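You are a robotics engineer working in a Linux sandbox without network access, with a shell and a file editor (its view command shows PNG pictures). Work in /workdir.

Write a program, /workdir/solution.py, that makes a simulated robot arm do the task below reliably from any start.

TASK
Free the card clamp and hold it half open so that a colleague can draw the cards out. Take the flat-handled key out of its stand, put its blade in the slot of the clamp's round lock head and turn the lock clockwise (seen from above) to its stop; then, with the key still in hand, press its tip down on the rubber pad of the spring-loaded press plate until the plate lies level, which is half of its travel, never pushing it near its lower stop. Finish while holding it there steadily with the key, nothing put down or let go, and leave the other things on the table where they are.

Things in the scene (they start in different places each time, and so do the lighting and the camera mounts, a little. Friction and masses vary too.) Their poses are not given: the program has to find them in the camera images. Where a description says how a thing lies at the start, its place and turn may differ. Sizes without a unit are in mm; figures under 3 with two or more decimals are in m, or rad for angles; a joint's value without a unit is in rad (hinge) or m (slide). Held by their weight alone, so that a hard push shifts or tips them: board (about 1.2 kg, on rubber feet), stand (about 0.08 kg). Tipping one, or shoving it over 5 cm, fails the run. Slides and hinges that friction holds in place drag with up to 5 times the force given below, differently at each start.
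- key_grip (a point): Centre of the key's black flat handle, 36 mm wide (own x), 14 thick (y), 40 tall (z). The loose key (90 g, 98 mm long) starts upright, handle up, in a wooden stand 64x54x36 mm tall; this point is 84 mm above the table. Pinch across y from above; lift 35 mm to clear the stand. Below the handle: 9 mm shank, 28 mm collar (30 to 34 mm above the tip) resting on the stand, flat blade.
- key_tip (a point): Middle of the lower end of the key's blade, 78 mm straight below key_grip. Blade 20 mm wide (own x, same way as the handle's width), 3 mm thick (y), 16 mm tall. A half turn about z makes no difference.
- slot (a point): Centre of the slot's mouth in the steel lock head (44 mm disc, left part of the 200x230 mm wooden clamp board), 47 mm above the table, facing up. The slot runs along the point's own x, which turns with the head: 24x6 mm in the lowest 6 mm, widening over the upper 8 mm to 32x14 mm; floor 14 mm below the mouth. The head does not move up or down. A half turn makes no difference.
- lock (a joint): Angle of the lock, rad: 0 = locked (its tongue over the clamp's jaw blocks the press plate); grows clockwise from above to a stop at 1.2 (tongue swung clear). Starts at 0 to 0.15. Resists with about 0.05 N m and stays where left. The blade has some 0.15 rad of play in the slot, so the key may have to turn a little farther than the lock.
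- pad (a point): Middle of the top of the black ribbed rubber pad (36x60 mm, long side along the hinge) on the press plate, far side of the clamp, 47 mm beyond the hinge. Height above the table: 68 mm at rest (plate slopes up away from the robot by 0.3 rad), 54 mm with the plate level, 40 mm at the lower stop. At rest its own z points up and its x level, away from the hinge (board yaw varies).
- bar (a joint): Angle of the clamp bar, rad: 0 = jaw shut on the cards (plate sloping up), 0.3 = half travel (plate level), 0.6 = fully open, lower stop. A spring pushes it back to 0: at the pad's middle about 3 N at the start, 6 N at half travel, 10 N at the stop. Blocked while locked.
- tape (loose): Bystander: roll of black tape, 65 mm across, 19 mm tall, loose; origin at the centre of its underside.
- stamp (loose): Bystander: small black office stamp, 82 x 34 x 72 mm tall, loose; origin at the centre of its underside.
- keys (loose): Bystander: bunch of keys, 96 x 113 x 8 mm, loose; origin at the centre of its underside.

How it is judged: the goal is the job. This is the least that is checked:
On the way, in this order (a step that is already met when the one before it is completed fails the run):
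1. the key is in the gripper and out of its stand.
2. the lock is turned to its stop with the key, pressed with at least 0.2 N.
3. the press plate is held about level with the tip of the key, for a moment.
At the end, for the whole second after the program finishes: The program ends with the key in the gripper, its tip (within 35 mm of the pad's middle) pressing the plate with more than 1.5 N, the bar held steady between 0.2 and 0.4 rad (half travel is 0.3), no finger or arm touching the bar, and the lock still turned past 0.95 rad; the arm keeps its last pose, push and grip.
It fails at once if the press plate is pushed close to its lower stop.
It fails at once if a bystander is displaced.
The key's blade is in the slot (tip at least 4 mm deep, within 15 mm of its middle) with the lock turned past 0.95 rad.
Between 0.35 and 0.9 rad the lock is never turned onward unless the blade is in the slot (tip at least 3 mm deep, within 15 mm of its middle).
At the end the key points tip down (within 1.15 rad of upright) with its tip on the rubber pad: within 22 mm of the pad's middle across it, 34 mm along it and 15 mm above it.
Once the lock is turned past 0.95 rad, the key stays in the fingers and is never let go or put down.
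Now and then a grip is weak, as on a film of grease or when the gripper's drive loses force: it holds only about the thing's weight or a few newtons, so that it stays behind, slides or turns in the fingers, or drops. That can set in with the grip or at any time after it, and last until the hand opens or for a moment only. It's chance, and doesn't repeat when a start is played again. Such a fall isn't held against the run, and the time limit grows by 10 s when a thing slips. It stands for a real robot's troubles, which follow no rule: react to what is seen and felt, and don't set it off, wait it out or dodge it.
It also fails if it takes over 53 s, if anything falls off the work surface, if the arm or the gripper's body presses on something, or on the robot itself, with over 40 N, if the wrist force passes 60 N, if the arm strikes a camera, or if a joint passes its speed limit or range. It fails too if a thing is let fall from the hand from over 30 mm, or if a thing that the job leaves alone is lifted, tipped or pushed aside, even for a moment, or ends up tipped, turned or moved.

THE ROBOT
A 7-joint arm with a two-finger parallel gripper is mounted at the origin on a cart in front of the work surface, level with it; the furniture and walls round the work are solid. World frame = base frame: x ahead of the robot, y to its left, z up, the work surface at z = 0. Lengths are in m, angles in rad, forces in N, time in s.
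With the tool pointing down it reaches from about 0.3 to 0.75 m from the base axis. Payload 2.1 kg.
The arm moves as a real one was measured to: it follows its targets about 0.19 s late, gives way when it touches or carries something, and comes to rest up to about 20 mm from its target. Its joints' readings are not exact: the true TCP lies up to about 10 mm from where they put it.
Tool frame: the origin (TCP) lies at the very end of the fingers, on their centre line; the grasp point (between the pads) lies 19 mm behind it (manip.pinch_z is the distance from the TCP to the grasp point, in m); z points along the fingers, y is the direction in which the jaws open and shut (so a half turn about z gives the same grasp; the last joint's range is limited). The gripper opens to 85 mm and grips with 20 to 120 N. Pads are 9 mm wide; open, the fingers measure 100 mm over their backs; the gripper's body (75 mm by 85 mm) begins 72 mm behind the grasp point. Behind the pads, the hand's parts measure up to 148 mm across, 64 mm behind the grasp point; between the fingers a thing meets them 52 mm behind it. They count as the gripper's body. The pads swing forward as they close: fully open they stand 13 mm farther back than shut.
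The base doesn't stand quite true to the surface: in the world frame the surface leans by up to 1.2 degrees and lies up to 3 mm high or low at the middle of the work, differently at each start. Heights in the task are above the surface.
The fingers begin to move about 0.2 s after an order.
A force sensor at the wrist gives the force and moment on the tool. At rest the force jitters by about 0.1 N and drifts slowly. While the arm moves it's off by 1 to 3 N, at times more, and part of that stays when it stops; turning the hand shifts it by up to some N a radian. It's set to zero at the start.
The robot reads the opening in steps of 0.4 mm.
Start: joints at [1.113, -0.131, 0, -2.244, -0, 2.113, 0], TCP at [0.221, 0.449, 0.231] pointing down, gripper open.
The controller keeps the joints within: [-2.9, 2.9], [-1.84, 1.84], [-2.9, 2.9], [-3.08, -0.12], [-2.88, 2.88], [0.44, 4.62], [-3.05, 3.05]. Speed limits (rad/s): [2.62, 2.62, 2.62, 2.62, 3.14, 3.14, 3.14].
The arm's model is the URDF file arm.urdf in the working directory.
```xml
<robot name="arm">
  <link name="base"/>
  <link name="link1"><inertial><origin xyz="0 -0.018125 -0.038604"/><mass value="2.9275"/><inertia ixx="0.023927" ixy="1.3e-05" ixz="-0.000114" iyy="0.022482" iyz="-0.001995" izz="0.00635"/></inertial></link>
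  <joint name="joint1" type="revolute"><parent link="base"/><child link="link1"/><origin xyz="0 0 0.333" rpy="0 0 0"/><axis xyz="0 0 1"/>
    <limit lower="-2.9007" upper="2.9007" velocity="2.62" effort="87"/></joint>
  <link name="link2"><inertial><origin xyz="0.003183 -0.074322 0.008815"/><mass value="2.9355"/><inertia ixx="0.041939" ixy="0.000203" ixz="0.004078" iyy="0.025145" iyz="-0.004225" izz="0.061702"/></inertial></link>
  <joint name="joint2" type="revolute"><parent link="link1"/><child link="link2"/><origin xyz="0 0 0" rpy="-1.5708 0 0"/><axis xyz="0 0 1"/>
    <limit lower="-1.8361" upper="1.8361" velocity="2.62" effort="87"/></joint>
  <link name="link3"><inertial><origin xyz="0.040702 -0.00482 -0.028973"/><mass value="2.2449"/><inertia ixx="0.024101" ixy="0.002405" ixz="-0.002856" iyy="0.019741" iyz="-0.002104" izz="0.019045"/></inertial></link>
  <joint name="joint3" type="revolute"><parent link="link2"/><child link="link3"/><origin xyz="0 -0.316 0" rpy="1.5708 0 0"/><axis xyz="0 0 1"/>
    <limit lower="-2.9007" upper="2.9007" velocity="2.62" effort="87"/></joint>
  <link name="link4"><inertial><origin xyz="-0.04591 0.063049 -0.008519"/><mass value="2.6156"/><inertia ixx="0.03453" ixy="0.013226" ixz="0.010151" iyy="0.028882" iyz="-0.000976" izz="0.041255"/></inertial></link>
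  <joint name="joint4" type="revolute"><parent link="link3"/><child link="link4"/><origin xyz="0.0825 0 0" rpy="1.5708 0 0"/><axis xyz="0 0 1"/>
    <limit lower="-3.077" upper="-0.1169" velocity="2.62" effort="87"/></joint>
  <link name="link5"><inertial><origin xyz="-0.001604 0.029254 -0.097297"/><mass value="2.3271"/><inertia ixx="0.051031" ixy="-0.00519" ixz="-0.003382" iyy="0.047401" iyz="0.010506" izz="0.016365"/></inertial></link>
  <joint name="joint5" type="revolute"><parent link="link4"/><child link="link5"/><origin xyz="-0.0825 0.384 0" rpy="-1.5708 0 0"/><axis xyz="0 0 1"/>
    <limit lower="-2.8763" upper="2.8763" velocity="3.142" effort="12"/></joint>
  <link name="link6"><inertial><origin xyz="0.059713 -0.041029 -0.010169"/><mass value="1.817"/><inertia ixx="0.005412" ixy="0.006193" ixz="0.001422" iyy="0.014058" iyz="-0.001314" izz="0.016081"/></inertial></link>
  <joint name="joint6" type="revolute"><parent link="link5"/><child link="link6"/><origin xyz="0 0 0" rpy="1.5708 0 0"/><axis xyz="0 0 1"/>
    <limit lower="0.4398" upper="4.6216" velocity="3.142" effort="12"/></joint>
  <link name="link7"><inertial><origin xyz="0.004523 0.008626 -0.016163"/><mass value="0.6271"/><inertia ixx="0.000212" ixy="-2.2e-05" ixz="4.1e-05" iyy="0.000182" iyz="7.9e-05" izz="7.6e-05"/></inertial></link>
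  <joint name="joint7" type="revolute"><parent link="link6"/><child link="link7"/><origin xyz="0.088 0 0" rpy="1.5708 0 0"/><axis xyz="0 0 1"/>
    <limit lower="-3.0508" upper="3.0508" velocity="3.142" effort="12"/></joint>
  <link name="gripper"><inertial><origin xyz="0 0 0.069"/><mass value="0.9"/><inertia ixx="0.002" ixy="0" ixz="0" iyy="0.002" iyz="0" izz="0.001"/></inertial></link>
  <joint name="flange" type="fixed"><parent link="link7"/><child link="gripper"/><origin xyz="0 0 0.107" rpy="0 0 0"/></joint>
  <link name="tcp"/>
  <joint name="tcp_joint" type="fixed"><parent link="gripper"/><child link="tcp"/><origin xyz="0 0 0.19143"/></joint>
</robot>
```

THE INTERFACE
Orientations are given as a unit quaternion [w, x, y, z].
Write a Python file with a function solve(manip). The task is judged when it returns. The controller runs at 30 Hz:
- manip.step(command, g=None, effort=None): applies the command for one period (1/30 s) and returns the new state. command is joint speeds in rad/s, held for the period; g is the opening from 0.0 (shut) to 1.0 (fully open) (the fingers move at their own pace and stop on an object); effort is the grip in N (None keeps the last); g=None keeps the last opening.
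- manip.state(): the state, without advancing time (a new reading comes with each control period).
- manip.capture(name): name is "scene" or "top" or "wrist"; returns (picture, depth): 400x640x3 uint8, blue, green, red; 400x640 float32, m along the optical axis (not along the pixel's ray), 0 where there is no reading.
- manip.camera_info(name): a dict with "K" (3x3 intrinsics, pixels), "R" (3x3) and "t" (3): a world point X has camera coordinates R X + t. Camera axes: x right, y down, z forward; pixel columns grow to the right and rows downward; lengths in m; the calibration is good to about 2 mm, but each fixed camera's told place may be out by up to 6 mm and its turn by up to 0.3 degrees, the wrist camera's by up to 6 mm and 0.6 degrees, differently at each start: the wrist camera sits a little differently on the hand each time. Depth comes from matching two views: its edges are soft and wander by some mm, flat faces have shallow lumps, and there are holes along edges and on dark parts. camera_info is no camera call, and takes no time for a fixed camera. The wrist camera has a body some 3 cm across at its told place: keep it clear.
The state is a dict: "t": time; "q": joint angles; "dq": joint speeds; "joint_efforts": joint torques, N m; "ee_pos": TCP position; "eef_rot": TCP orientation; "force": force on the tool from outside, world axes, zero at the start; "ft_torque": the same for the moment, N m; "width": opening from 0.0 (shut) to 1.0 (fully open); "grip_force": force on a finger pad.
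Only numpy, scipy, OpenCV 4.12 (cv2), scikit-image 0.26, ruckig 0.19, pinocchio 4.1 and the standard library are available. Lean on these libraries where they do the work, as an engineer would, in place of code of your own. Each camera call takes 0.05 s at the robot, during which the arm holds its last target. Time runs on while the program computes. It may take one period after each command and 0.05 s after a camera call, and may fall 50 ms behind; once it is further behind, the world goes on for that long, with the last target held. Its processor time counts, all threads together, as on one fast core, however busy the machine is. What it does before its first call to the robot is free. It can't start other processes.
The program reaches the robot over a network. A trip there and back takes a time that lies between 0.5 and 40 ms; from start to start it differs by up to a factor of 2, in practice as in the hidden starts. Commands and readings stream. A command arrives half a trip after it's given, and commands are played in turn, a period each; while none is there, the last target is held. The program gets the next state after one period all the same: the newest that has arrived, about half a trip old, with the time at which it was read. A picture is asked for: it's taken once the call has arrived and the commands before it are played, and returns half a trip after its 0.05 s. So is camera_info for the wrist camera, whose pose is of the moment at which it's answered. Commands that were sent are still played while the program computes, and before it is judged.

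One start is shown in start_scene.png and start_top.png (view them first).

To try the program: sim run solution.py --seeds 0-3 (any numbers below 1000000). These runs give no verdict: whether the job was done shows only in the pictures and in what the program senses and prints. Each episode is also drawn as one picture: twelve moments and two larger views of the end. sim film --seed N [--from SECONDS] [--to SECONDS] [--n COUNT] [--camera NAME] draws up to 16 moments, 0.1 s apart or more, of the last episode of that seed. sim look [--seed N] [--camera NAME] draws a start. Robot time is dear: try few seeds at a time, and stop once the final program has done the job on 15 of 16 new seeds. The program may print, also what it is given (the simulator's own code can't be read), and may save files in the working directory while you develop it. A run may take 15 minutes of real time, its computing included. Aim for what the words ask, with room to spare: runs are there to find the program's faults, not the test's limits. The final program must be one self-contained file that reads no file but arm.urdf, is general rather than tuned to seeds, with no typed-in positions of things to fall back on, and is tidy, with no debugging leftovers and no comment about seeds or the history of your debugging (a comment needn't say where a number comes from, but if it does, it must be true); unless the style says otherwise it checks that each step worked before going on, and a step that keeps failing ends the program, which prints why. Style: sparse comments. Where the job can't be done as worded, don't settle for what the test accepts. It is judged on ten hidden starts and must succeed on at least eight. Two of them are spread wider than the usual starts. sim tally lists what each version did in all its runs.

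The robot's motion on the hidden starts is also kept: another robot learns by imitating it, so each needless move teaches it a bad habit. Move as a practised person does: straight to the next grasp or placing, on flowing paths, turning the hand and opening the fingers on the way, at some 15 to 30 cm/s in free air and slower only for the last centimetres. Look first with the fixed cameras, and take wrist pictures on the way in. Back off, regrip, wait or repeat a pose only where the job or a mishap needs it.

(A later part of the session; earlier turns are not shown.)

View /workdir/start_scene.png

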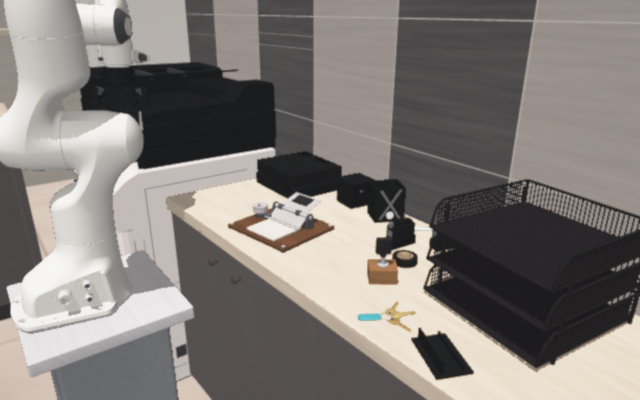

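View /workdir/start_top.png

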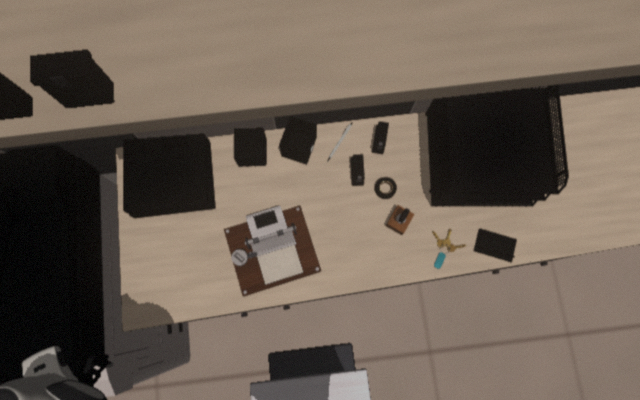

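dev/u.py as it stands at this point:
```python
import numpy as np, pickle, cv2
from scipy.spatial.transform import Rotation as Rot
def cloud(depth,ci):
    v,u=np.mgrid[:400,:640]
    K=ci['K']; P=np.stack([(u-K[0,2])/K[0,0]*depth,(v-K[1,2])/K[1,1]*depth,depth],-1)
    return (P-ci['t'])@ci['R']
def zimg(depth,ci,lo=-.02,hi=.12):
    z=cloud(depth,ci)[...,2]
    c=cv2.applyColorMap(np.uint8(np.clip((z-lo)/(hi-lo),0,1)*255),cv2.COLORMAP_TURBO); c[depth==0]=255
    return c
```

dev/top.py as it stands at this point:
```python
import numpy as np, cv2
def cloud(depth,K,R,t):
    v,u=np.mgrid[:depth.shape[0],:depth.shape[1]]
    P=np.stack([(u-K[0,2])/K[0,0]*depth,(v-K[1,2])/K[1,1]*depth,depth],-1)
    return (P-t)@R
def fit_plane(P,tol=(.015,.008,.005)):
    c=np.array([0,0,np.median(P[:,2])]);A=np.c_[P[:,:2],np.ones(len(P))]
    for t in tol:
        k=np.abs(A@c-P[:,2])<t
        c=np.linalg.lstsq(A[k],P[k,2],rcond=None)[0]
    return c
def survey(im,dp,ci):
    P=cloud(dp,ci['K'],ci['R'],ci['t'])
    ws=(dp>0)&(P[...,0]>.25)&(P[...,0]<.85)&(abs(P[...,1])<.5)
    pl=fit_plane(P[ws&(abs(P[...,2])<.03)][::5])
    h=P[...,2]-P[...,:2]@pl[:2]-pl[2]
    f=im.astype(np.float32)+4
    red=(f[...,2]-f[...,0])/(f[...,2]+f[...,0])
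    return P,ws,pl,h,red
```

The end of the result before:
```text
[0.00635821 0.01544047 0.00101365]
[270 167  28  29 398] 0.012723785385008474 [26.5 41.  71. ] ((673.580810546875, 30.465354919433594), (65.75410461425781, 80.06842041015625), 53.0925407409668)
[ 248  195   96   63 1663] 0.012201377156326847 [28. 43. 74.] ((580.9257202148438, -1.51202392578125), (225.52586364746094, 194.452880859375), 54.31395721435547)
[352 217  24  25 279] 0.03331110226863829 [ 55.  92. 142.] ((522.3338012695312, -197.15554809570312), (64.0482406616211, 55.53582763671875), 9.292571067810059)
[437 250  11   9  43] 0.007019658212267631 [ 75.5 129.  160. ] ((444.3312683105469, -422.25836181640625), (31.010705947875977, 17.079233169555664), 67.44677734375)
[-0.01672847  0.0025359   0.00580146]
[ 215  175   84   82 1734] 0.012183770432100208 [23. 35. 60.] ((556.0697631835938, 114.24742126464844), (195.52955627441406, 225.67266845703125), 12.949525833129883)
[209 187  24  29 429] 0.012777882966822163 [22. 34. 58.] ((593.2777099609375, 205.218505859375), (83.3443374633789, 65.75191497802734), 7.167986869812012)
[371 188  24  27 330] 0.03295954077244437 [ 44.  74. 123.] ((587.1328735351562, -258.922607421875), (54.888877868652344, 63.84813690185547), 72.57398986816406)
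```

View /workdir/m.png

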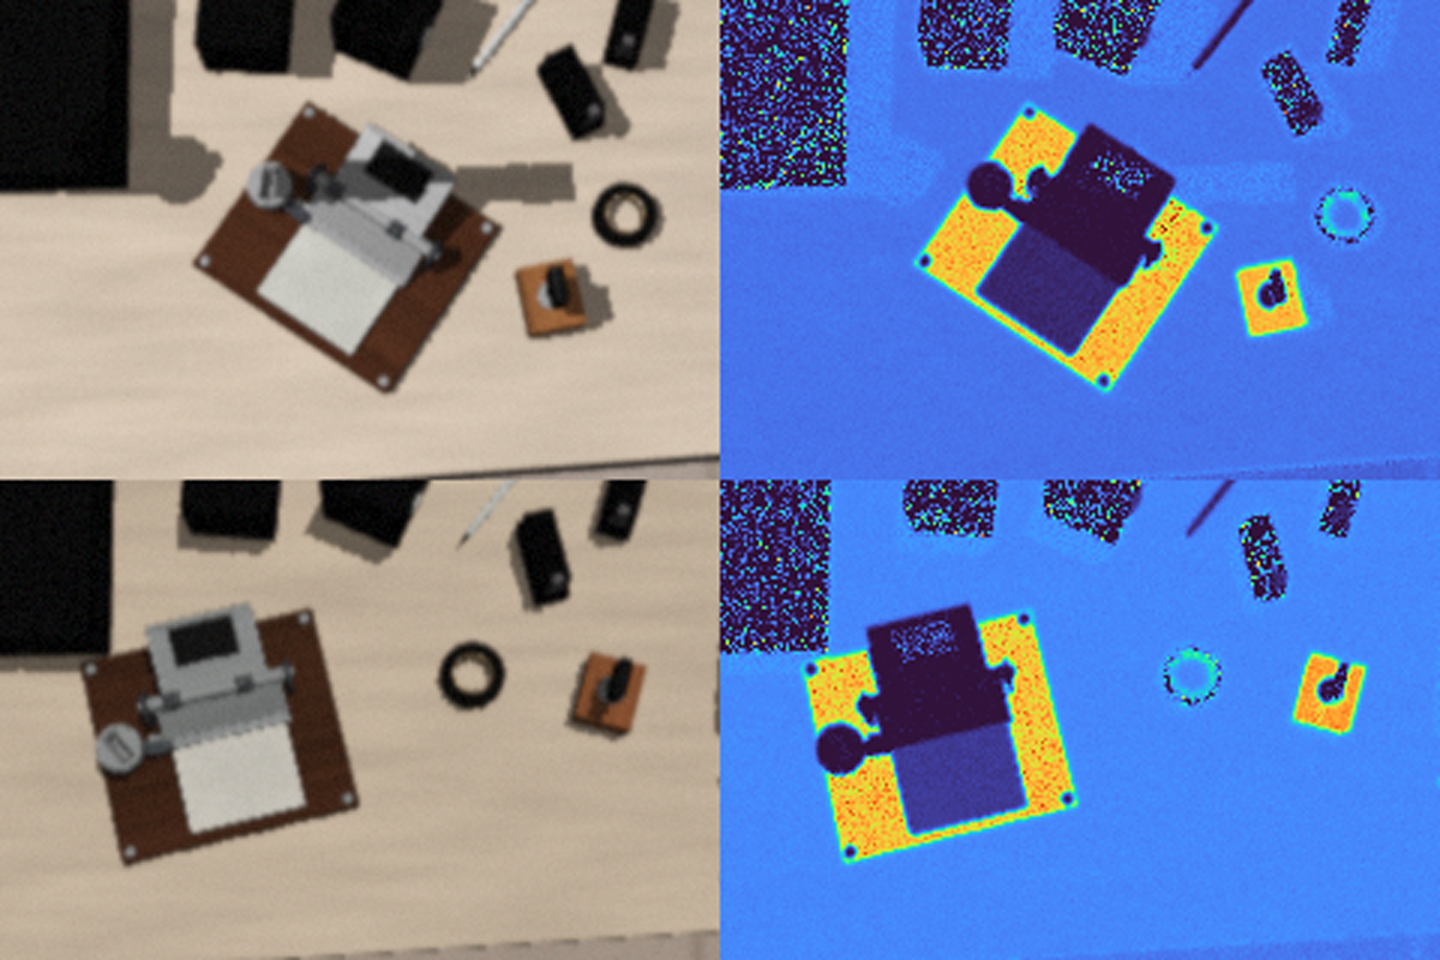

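```bash
cd /workdir; cat > dev/p1.py <<'E'
import numpy as np, pickle, time, os
import pinocchio as pin
from scipy.spatial.transform import Rotation as Rot
M=pin.buildModelFromUrdf('arm.urdf');D=M.createData();F=M.getFrameId('tcp')
def fk(q):
    pin.framesForwardKinematics(M,D,q);T=D.oMf[F];return T.translation.copy(),T.rotation.copy()
def down(y):
    c,s=np.cos(y),np.sin(y);return np.array([[c,s,0],[s,-c,0],[0,0,-1.]])
def ik(q,p,R):
    q=q.copy()
    for i in range(3):
        a,B=fk(q);J=pin.computeFrameJacobian(M,D,q,F,pin.LOCAL_WORLD_ALIGNED)
        e=np.r_[p-a,pin.log3(R@B.T)]
        c=[0,1,3,4,5,6]
        q[c]+=np.linalg.solve(J[:,c],e)
    return q
def solve(manip):
    s=manip.state();qt=np.array([1.113,-0.131,0,-2.244,0,2.113,0]);log=[];pics=[]
    x=np.r_[fk(qt)[0],1.113]
    def cap(n='wrist'):
        t0=manip.state()['t'];c=manip.capture(n);s=manip.state();ci=manip.camera_info(n);pics.append((c,ci,s,t0,manip.state()['t']));print('cap',t0,s['t'],manip.state()['t'])
    def go(g,T,hold=1.,grip=None,caps=()):
        nonlocal x,qt
        x0=x.copy();n=int(T*30)
        for i in range(1,n+1+int(hold*30)):
            u=min(i/n,1);x=x0+(np.array(g)-x0)*(10*u**3-15*u**4+6*u**5)
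            q=ik(qt,x[:3],down(x[3]));s=manip.step((q-qt)*30,grip);qt=q;log.append((x.copy(),qt.copy(),s))
            if i in caps:cap()
        print(g,((s['ee_pos']-x[:3])*1000).round(1),(s['q']-qt).round(4),s['force'].round(2))
    cap()
    go([.54,.2,.18,.6],2);cap()
    go([.587,-.259,.2,-.3],2.5,caps=(30,55));cap()
    go([.587,-.259,.14,-.3],1);cap()
    go([.587,-.259,.14,-.3],.2,grip=.5);cap()
    go([.592,-.259,.14,-.3],.5,grip=.17);cap()
    go([.592,-.254,.14,-.3],.5)
    go([.592,-.254,.135,-.3],.5)
    go([.535,.207,.14,.8],2.5);cap()
    go([.535,.207,.14,-.5],1.5);cap()
    go([.61,.127,.15,-.5],1);cap()
    pickle.dump((log,pics),open('data/p1.pkl','wb'))
E
sim run dev/p1.py --seeds 1
```

```text
seed 1: ran (24.17 s, 0.05 s of it while the program computed)
  peaks (forces smoothed over 0.04 s; joint_speed as a share of its limit): {'wrist_N': 1.29, 'joint_speed': 0.49}
  printed:
    cap 0.0 0.05 0.0583
    [0.54, 0.2, 0.18, 0.6] [-6.1 -1.7 -4.5] [ 0.0188 -0.0098 -0.0174 -0.0251  0.      0.012   0.0176] [-0.51 -0.02 -0.12]
    cap 3.0583 3.1083 3.1167
    cap 4.1167 4.1667 4.1667
    cap 5.0 5.0583 5.0583
    [0.587, -0.259, 0.2, -0.3] [-3.  -1.  -5.4] [ 0.0166 -0.0134 -0.0195 -0.0374  0.      0.0378 -0.0235] [-1.37  0.12  0.11]
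    cap 6.725 6.7833 6.7833
    [0.587, -0.259, 0.14, -0.3] [-3.1 -1.2 -4. ] [ 0.0166  0.01   -0.0195  0.0079 -0.     -0.0134 -0.023 ] [-1.2   0.12  0.11]
    cap 8.7833 8.8417 8.8417
    [0.587, -0.259, 0.14, -0.3] [-3.1 -1.2 -4. ] [ 0.0166  0.01   -0.0195  0.0079  0.     -0.0133 -0.023 ] [-1.11  0.03  0.17]
    cap 10.0417 10.0917 10.1
    [0.592, -0.259, 0.14, -0.3] [-7.6 -0.3 -4. ] [ 0.0135 -0.0032 -0.0179 -0.0125  0.     -0.0059 -0.0241] [-1.07  0.13  0.17]
    cap 11.6 11.65 11.6583
    [0.592, -0.254, 0.14, -0.3] [-6.  -1.7 -4. ] [ 0.0063  0.0026 -0.012  -0.0036  0.     -0.009  -0.0251] [-1.26 -0.    0.16]
    [0.592, -0.254, 0.135, -0.3] [-5.4 -2.  -1.7] [ 0.0064  0.0012 -0.012   0.0005 -0.     -0.0139 -0.025 ] [-1.21  0.25 -0.11]
    [0.535, 0.207, 0.14, 0.8] [-7.5 -1.8 -3.5] [-0.0033 -0.0099  0.0048 -0.0224  0.      0.0048  0.0218] [-0.22 -0.08 -0.04]
    cap 18.1583 18.2083 18.2083
    [0.535, 0.207, 0.14, -0.5] [-7.  -3.1 -3.5] [-0.0033 -0.0099  0.0025 -0.0224 -0.      0.0048 -0.0226] [-1.28  0.17 -0.16]
    cap 20.7083 20.7667 20.7667
    [0.61, 0.127, 0.15, -0.5] [-2.2 -1.1 -4.9] [ 0.0107 -0.0109 -0.0111 -0.0338  0.      0.0376  0.0207] [-1.46  0.37  0.09]
    cap 22.7667 22.825 22.825
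seed 1 drawn, picture: /workdir/pics/film_3_1.png
1 run
```

```bash
cd /workdir; python -c "
import sys;sys.path.insert(0,'dev')
from u import *
log,pics=pickle.load(open('data/p1.pkl','rb'))
I=[p[0][0] for p in pics]
cv2.imwrite('m.png',np.vstack([np.hstack([I[k] for k in r]) for r in ((1,3,4),(5,6,7),(8,9,10))]))
I=[zimg(p[0][1],p[1]) for p in pics]
cv2.imwrite('m2.png',np.vstack([np.hstack([I[k] for k in r]) for r in ((1,4),(5,8))]))
np.set_printoptions(linewidth=200,suppress=True,precision=4)
for x,q,s in log[0:90:3]+log[90:200:4]: print(round(s['t'],2),(x[:3]*1000).round(1),((s['ee_pos']-x[:3])*1000).round(1),s['q']-q,s['force'].round(1))
"
```

View /workdir/m.png

View /workdir/m2.png

```text
0.09 [221.  448.5 231.2] [-0.3 -0.7 -1.7] [ 0.      0.0026 -0.     -0.0009  0.     -0.0004 -0.    ] [ 0.  -0.1 -0. ]
0.19 [221.8 447.9 231. ] [-1.2 -0.  -1.6] [ 0.0021  0.0031 -0.      0.0001  0.     -0.0008  0.0007] [-0.   0.  -0.1]
0.29 [225.2 445.2 230.5] [-4.5  2.6 -1. ] [ 0.0105  0.005  -0.      0.0037  0.     -0.0024  0.0037] [-0. -0. -0.]
0.39 [232.3 439.7 229.3] [-11.3   7.9   0. ] [ 0.0283  0.0088 -0.0009  0.0106  0.     -0.0059  0.0101] [-0.4  0.2  0.1]
0.49 [243.8 430.8 227.5] [-20.4  14.9   1.1] [ 0.0534  0.0137 -0.0032  0.0196  0.     -0.0114  0.0205] [-0.8  0.7  0.4]
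0.59 [259.9 418.2 224.9] [-29.8  22.3   2.1] [ 0.0785  0.0186 -0.004   0.0283  0.     -0.0188  0.0356] [-0.9  0.9  0.1]
0.69 [280.3 402.3 221.6] [-38.4  29.2   2.8] [ 0.1023  0.0211 -0.0048  0.0343 -0.     -0.0276  0.0531] [-1.   0.9 -0.6]
0.79 [304.4 383.5 217.8] [-45.3  35.5   3.6] [ 0.1231  0.0188 -0.0063  0.0345  0.     -0.0332  0.0643] [-1.   0.9  0.1]
0.89 [331.6 362.4 213.4] [-50.3  40.3   4.4] [ 0.1394  0.0093 -0.0084  0.0266  0.     -0.0356  0.0701] [-0.8  0.6 -0. ]
0.99 [360.6 339.8 208.8] [-53.9  42.8   5.9] [ 0.1497 -0.0088 -0.0108  0.0102  0.     -0.036   0.0716] [-0.4  0.4  0.1]
1.09 [390.5 316.5 204. ] [-56.4  43.    7.8] [ 0.1534 -0.033  -0.0131 -0.0124  0.     -0.0348  0.0694] [-1.3  0.7  0.1]
1.19 [419.9 293.6 199.3] [-57.5  41.4   9. ] [ 0.1502 -0.0576 -0.0149 -0.039   0.     -0.0291  0.064 ] [-0.4  0.3 -0.1]
1.29 [447.8 271.8 194.8] [-58.2  37.3   7.9] [ 0.1408 -0.0803 -0.0161 -0.0705  0.     -0.0176  0.0561] [-0.4 -0.4  0.8]
1.39 [473.  252.2 190.7] [-57.2  32.3   6.5] [ 0.1268 -0.0952 -0.0169 -0.0948  0.     -0.0071  0.0473] [ 0.4  0.1 -0.4]
1.49 [494.8 235.2 187.3] [-53.5  27.2   5.5] [ 0.1098 -0.1001 -0.0173 -0.1069  0.      0.0007  0.0387] [-0.3 -0.2  0.2]
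1.59 [512.3 221.6 184.4] [-47.4  21.6   4.4] [ 0.0911 -0.0955 -0.0175 -0.1073  0.      0.0058  0.0313] [-0.6  0.5 -0.7]
1.69 [525.4 211.4 182.3] [-39.6  15.6   2.9] [ 0.0722 -0.0834 -0.0175 -0.0983  0.      0.0084  0.0254] [-0.1 -0.8 -0.2]
1.79 [533.9 204.8 181. ] [-30.8   9.6   0.9] [ 0.0543 -0.0662 -0.0175 -0.0831  0.      0.0104  0.0212] [-0.6 -0.   0.2]
1.89 [538.4 201.3 180.3] [-22.    4.1  -1.4] [ 0.0386 -0.0471 -0.0175 -0.0649  0.      0.0116  0.0186] [ 0.  -0.7  0.5]
1.99 [539.9 200.1 180. ] [-14.4  -0.1  -3.3] [ 0.0267 -0.0294 -0.0175 -0.0474 -0.      0.012   0.0176] [ 0.  -0.4 -0.1]
2.09 [540. 200. 180.] [-9.4 -2.2 -4.7] [ 0.0201 -0.0169 -0.0175 -0.0345  0.      0.0121  0.0176] [ 0.1 -0.4 -0.4]
2.19 [540. 200. 180.] [-7.2 -2.2 -5.2] [ 0.0188 -0.0111 -0.0175 -0.0281  0.      0.012   0.0176] [-0.2  0.1 -0.3]
2.29 [540. 200. 180.] [-6.5 -1.9 -4.9] [ 0.0188 -0.0099 -0.0174 -0.0261  0.      0.012   0.0176] [-0.3  0.1 -0. ]
2.39 [540. 200. 180.] [-6.2 -1.8 -4.6] [ 0.0188 -0.0098 -0.0174 -0.0254  0.      0.012   0.0176] [-0.5  0.1 -0.1]
2.49 [540. 200. 180.] [-6.1 -1.8 -4.5] [ 0.0188 -0.0098 -0.0174 -0.0251  0.      0.012   0.0175] [-0.5  0.1 -0.1]
2.59 [540. 200. 180.] [-6.1 -1.8 -4.5] [ 0.0188 -0.0098 -0.0174 -0.0251  0.      0.012   0.0176] [-0.5  0.  -0.2]
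2.69 [540. 200. 180.] [-6.1 -1.7 -4.5] [ 0.0188 -0.0098 -0.0174 -0.0251  0.      0.012   0.0176] [-0.6 -0.  -0.2]
2.79 [540. 200. 180.] [-6.1 -1.8 -4.5] [ 0.0188 -0.0098 -0.0174 -0.0251  0.      0.012   0.0176] [-0.6 -0.  -0.1]
2.89 [540. 200. 180.] [-6.1 -1.7 -4.5] [ 0.0188 -0.0098 -0.0174 -0.0251  0.      0.012   0.0175] [-0.6  0.  -0.1]
2.99 [540. 200. 180.] [-6.1 -1.8 -4.5] [ 0.0188 -0.0098 -0.0174 -0.0251 -0.      0.012   0.0175] [-0.6  0.  -0.2]
3.15 [540. 200. 180.] [-6.1 -1.7 -4.5] [ 0.0188 -0.0098 -0.0174 -0.0251  0.      0.012   0.0176] [-0.5  0.  -0.1]
3.28 [540.1 198.8 180.1] [-6.2 -0.5 -4.6] [ 0.0208 -0.0089 -0.0174 -0.024   0.      0.0119  0.0172] [-0.6  0.  -0.1]
3.42 [540.7 193.4 180.3] [-6.7  4.8 -4.8] [ 0.0298 -0.005  -0.0175 -0.0193  0.      0.0111  0.0158] [-0.5  0.3 -0.1]
3.55 [541.9 181.9 180.8] [-7.2 14.3 -5.3] [ 0.0457  0.0032 -0.0174 -0.0097  0.      0.0097  0.0129] [-0.6  0.8 -0.4]
3.68 [543.8 163.1 181.6] [-6.3 25.4 -6.1] [ 0.0638  0.015  -0.0174  0.0038  0.      0.008   0.0085] [-0.9  0.6 -0.6]
3.82 [546.5 136.8 182.8] [-3.9 36.4 -7.3] [ 0.0817  0.0287 -0.0175  0.0188  0.      0.0067  0.003 ] [-0.2  0.8 -0.3]
3.95 [549.9 103.7 184.2] [-0.5 46.5 -8.7] [ 0.0984  0.0411 -0.0174  0.031   0.      0.0068 -0.003 ] [-1.4  0.5 -1.4]
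4.08 [553.8  64.7 185.9] [  1.9  54.3 -10.5] [ 0.1125  0.0461 -0.0174  0.0327  0.      0.0092 -0.0093] [-0.5  0.6 -0.2]
4.27 [558.3  21.6 187.8] [  4.2  45.6 -10.7] [ 0.0985  0.0369 -0.0177  0.0197  0.      0.0146 -0.0162] [ 0.3 -1.1  0.1]
4.4 [562.9 -23.8 189.8] [  2.6  57.4 -10.8] [ 0.12    0.0216 -0.018  -0.0015  0.      0.0235 -0.0243] [-0.8  1.1  1. ]
4.53 [567.6 -69.4 191.7] [ -0.8  62.4 -11.8] [ 0.1278 -0.0015 -0.018  -0.0353  0.      0.0358 -0.0342] [-0.1  0.7  0.4]
4.67 [ 572.1 -113.3  193.7] [ -5.5  59.4 -11.4] [ 0.1198 -0.0317 -0.0186 -0.0759  0.      0.0513 -0.0446] [-0.2 -0.6 -1. ]
4.8 [ 576.2 -153.4  195.4] [-9.3 53.4 -7.9] [ 0.1054 -0.0612 -0.0193 -0.1082  0.      0.0617 -0.0518] [-1.2 -0.4  0.5]
4.93 [ 579.7 -188.1  196.9] [-11.3  46.7  -4.9] [ 0.09   -0.0774 -0.0195 -0.1244  0.      0.0656 -0.0543] [-1.5 -0.5  0.1]
5.12 [ 582.6 -216.2  198.1] [-10.1  25.5  -3.9] [ 0.0538 -0.0636 -0.0195 -0.1047  0.      0.0602 -0.0479] [-0.8 -1.8  0.5]
5.26 [ 584.7 -236.9  199. ] [-9.6 24.9 -5.5] [ 0.0518 -0.0611 -0.0195 -0.1062  0.      0.0624 -0.0475] [-1.2  0.6 -1.1]
5.39 [ 586.1 -250.2  199.6] [-8.  20.7 -5.9] [ 0.0456 -0.0528 -0.0195 -0.0961  0.      0.0593 -0.0399] [-1.5 -0.1 -0.6]
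5.53 [ 586.8 -256.9  199.9] [-6.5 11.8 -5.6] [ 0.033  -0.0397 -0.0195 -0.0764  0.      0.0525 -0.0347] [-0.8 -0.3  0.4]
5.66 [ 587.  -258.9  200. ] [-5.2  3.5 -5.4] [ 0.0216 -0.0261 -0.0195 -0.0564  0.      0.0455 -0.0307] [-1.1 -0.4 -0.1]
5.79 [ 587. -259.  200.] [-4.  -0.5 -5.6] [ 0.0167 -0.0171 -0.0195 -0.0436 -0.      0.041  -0.0271] [-1.3 -0.2 -0. ]
5.92 [ 587. -259.  200.] [-3.1 -0.9 -5.7] [ 0.0166 -0.0138 -0.0195 -0.0389 -0.      0.0391 -0.0246] [-1.4  0.1 -0.2]
6.06 [ 587. -259.  200.] [-3.  -1.  -5.5] [ 0.0166 -0.0134 -0.0195 -0.0378  0.      0.0382 -0.0238] [-1.3  0.2  0. ]
6.19 [ 587. -259.  200.] [-3.  -1.  -5.4] [ 0.0166 -0.0134 -0.0195 -0.0374  0.      0.0379 -0.0236] [-1.3  0.1 -0. ]
6.33 [ 587. -259.  200.] [-2.9 -1.  -5.4] [ 0.0166 -0.0134 -0.0195 -0.0373  0.      0.0378 -0.0235] [-1.3  0.2 -0. ]
6.46 [ 587. -259.  200.] [-3.  -1.  -5.4] [ 0.0166 -0.0134 -0.0195 -0.0373  0.      0.0378 -0.0235] [-1.5  0.2  0. ]
6.59 [ 587. -259.  200.] [-3.  -1.  -5.4] [ 0.0166 -0.0134 -0.0195 -0.0374  0.      0.0378 -0.0235] [-1.3  0.2 -0. ]
6.72 [ 587. -259.  200.] [-3.  -1.  -5.4] [ 0.0166 -0.0134 -0.0195 -0.0374  0.      0.0378 -0.0235] [-1.4  0.1  0.1]
6.92 [ 587.  -259.   198.8] [-3.  -1.  -4.2] [ 0.0166 -0.0144 -0.0195 -0.0358 -0.      0.0352 -0.0235] [-1.4  0.2 -0. ]
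```

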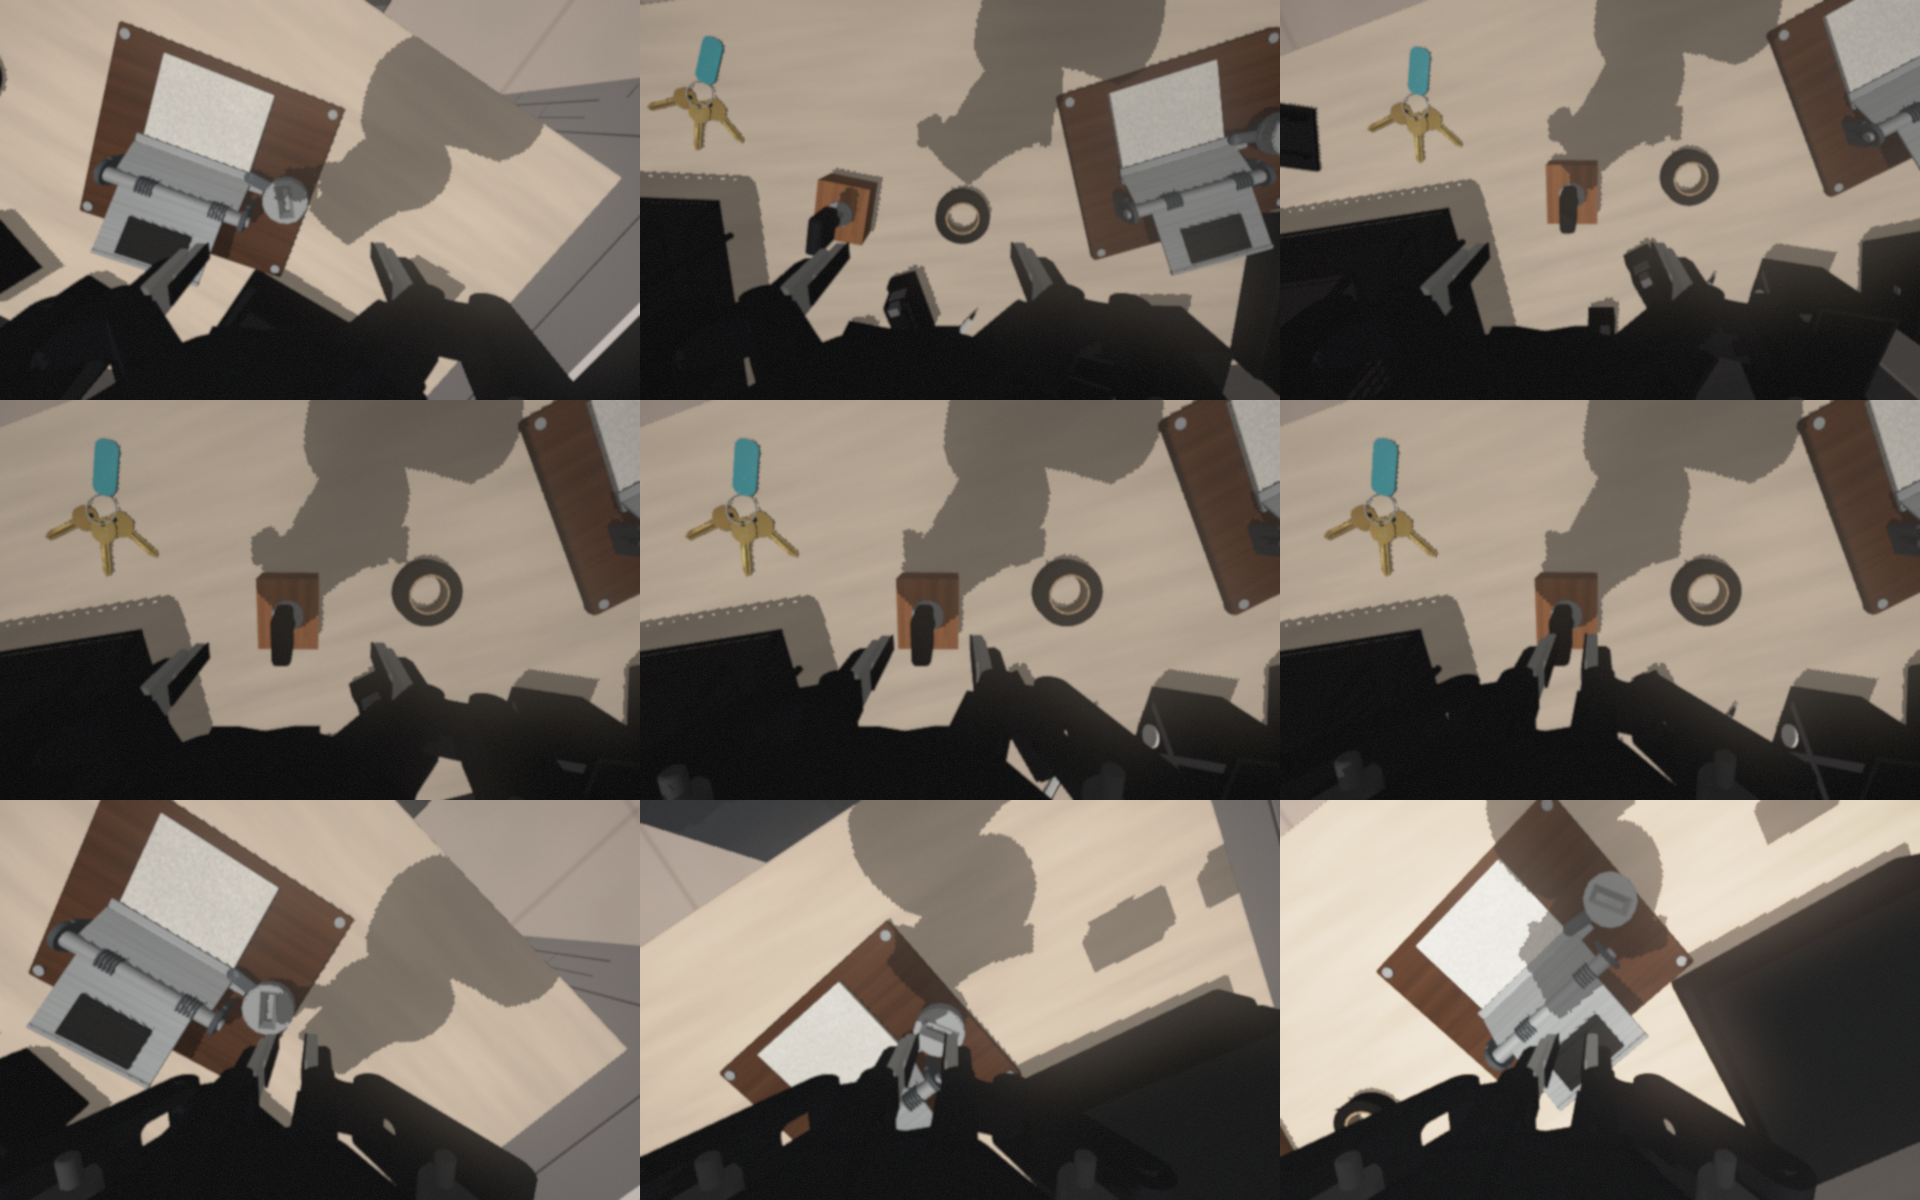

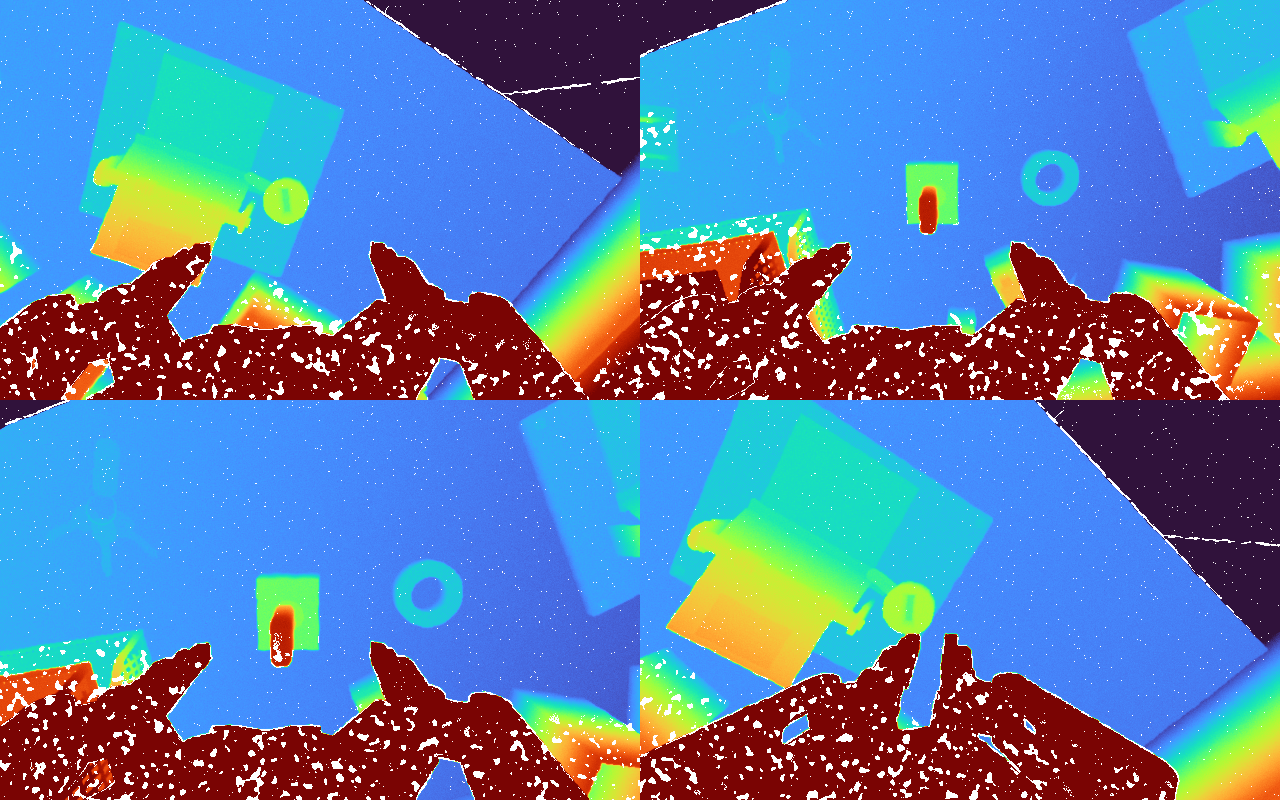

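```bash
cd /workdir; cat > dev/a1.py <<'E'
import sys;sys.path.insert(0,'dev')
from u import *
import top
np.set_printoptions(linewidth=200,suppress=True,precision=4)
log,pics=pickle.load(open('data/p1.pkl','rb'))
def ortho(im,ci,c,half,res):
    g=np.arange(-half,half,res)+res/2
    X,Y=np.meshgrid(c[0]-g,c[1]-g,indexing='ij')
    P=np.stack([X,Y,X*0+c[2]],-1)@ci['R'].T+ci['t'];uv=(P@ci['K'].T);uv=np.float32(uv[...,:2]/uv[...,2:])
    return cv2.remap(im,uv,None,cv2.INTER_LINEAR)
out=[]
for k in range(1,11):
    (im,dp),ci,s,_,_=pics[k]
    P=cloud(dp,ci);ok=(dp>0)&(abs(P[...,2])<.025)
    pl=top.fit_plane(P[ok][::10],(.01,.005,.003));h=P[...,2]-P[...,:2]@pl[:2]-pl[2]
    print(k,pl,pl@[.55,0,1],np.std(h[ok&(abs(h)<.003)]))
    for name,c,z in(('lock',[.535,.207],.047),('stand',[.587,-.259],.036),('handle',[.587,-.259],.104)):
        m=(dp>0)&(np.linalg.norm(P[...,:2]-c,axis=-1)<(.033 if name=='lock' else .06))&(abs(h-z)<.004)
        if m.sum()>50:
            print('   ',name,m.sum(),np.median(h[m]),np.median(P[m][:,2]),cv2.minAreaRect(np.float32(P[m][:,:2]*1000)))
            if name=='lock':
                cc=[*c,np.median(P[m][:,2])]
                out.append(np.vstack([ortho(im,ci,cc,.04,.00025),ortho(cv2.applyColorMap(np.uint8(np.clip((h-.03)/.022,0,1)*255),cv2.COLORMAP_TURBO),ci,cc,.04,.00025)]))
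cv2.imwrite('m.png',np.hstack(out))
a=[cv2.resize(pics[k][0][0][160:310,180:420],None,fx=4,fy=4,interpolation=cv2.INTER_CUBIC) for k in (5,6,7,8)]
cv2.imwrite('m2.png',np.vstack([np.hstack(a[:2]),np.hstack(a[2:])]))
E
python dev/a1.py
```

View /workdir/m.png

View /workdir/m2.png

```text
1 [ 0.0017 -0.0138  0.0065] 0.0073662561348095835 0.0007886091454251979
    lock 601 0.046754401381468226 0.051412362739780365 ((548.5025024414062, 194.84388732910156), (41.801170349121094, 22.586820602416992), 47.325523376464844)
2 [-0.0008 -0.0165  0.0067] 0.006239583341768891 0.000781200941813111
    lock 254 0.04691690841377117 0.05011850585265436 ((549.842041015625, 184.0911102294922), (30.645586013793945, 11.729182243347168), 24.658918380737305)
3 [-0.0099 -0.0226  0.0068] 0.0013761688551929708 0.000824473681377106
    stand 2075 0.036028012553249944 0.0434578496236864 ((595.2597045898438, -294.0690002441406), (55.70604705810547, 66.23965454101562), 71.95407104492188)
    handle 426 0.10360032979789102 0.11105248400734141 ((597.9734497070312, -290.85198974609375), (16.598224639892578, 39.58781051635742), 67.81800079345703)
4 [-0.0132 -0.0252  0.0059] -0.0013942802017019506 0.0008143456446134942
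    stand 2105 0.036016966424777336 0.041131314553769074 ((596.8807983398438, -282.126708984375), (54.069740295410156, 69.95836639404297), 73.28166961669922)
    handle 547 0.1035554354415747 0.10861977244683975 ((594.2769165039062, -279.0234375), (12.810643196105957, 34.50797653198242), 73.14990234375)
5 [-0.0131 -0.0248  0.0058] -0.0014444289568790025 0.000778181983702564
    stand 3065 0.036014731372147536 0.04093131264824256 ((594.8056640625, -280.34228515625), (54.17136001586914, 65.92161560058594), 74.15234375)
    handle 742 0.1034819991400959 0.10832482651497219 ((602.067138671875, -251.0888671875), (68.97183990478516, 35.25057601928711), 74.37125396728516)
6 [-0.0131 -0.0248  0.0058] -0.0014234795537448356 0.0007797470662631518
    stand 3077 0.035975980044183745 0.0408905931224972 ((597.4818115234375, -268.5211181640625), (78.79568481445312, 68.73377227783203), 77.44003295898438)
    handle 864 0.10352621289310951 0.10839327542005311 ((608.771484375, -273.04315185546875), (62.48299789428711, 25.36012840270996), 15.964632987976074)
7 [-0.013  -0.0248  0.0057] -0.0014093806924983113 0.0007821744073569496
    stand 2710 0.036004897810532815 0.04097075866891857 ((598.7334594726562, -276.6757507324219), (62.46635055541992, 72.40003967285156), 74.88140106201172)
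    handle 616 0.10353918664400918 0.10842439483699948 ((598.7142333984375, -283.6539306640625), (29.16188621520996, 57.20982360839844), 31.695762634277344)
8 [ 0.0017 -0.0121  0.0062] 0.007131306880847361 0.0007485796646107337
    lock 888 0.04667599559444636 0.05144234550603992 ((551.4207763671875, 198.02725219726562), (52.13016891479492, 28.09311866760254), 67.85274505615234)
9 [-0.0014 -0.0158  0.0085] 0.007760353551563288 0.0007551602767456518
    lock 802 0.04675675151552175 0.05147394906025117 ((545.6746826171875, 190.60926818847656), (39.809349060058594, 27.80921745300293), 57.325592041015625)
10 [-0.0029 -0.0192  0.0079] 0.006311379204897177 0.0007612926405365781
    lock 914 0.04674821738150803 0.049417316643273666 ((544.731201171875, 191.91259765625), (41.46748733520508, 21.818958282470703), 33.469947814941406)
```

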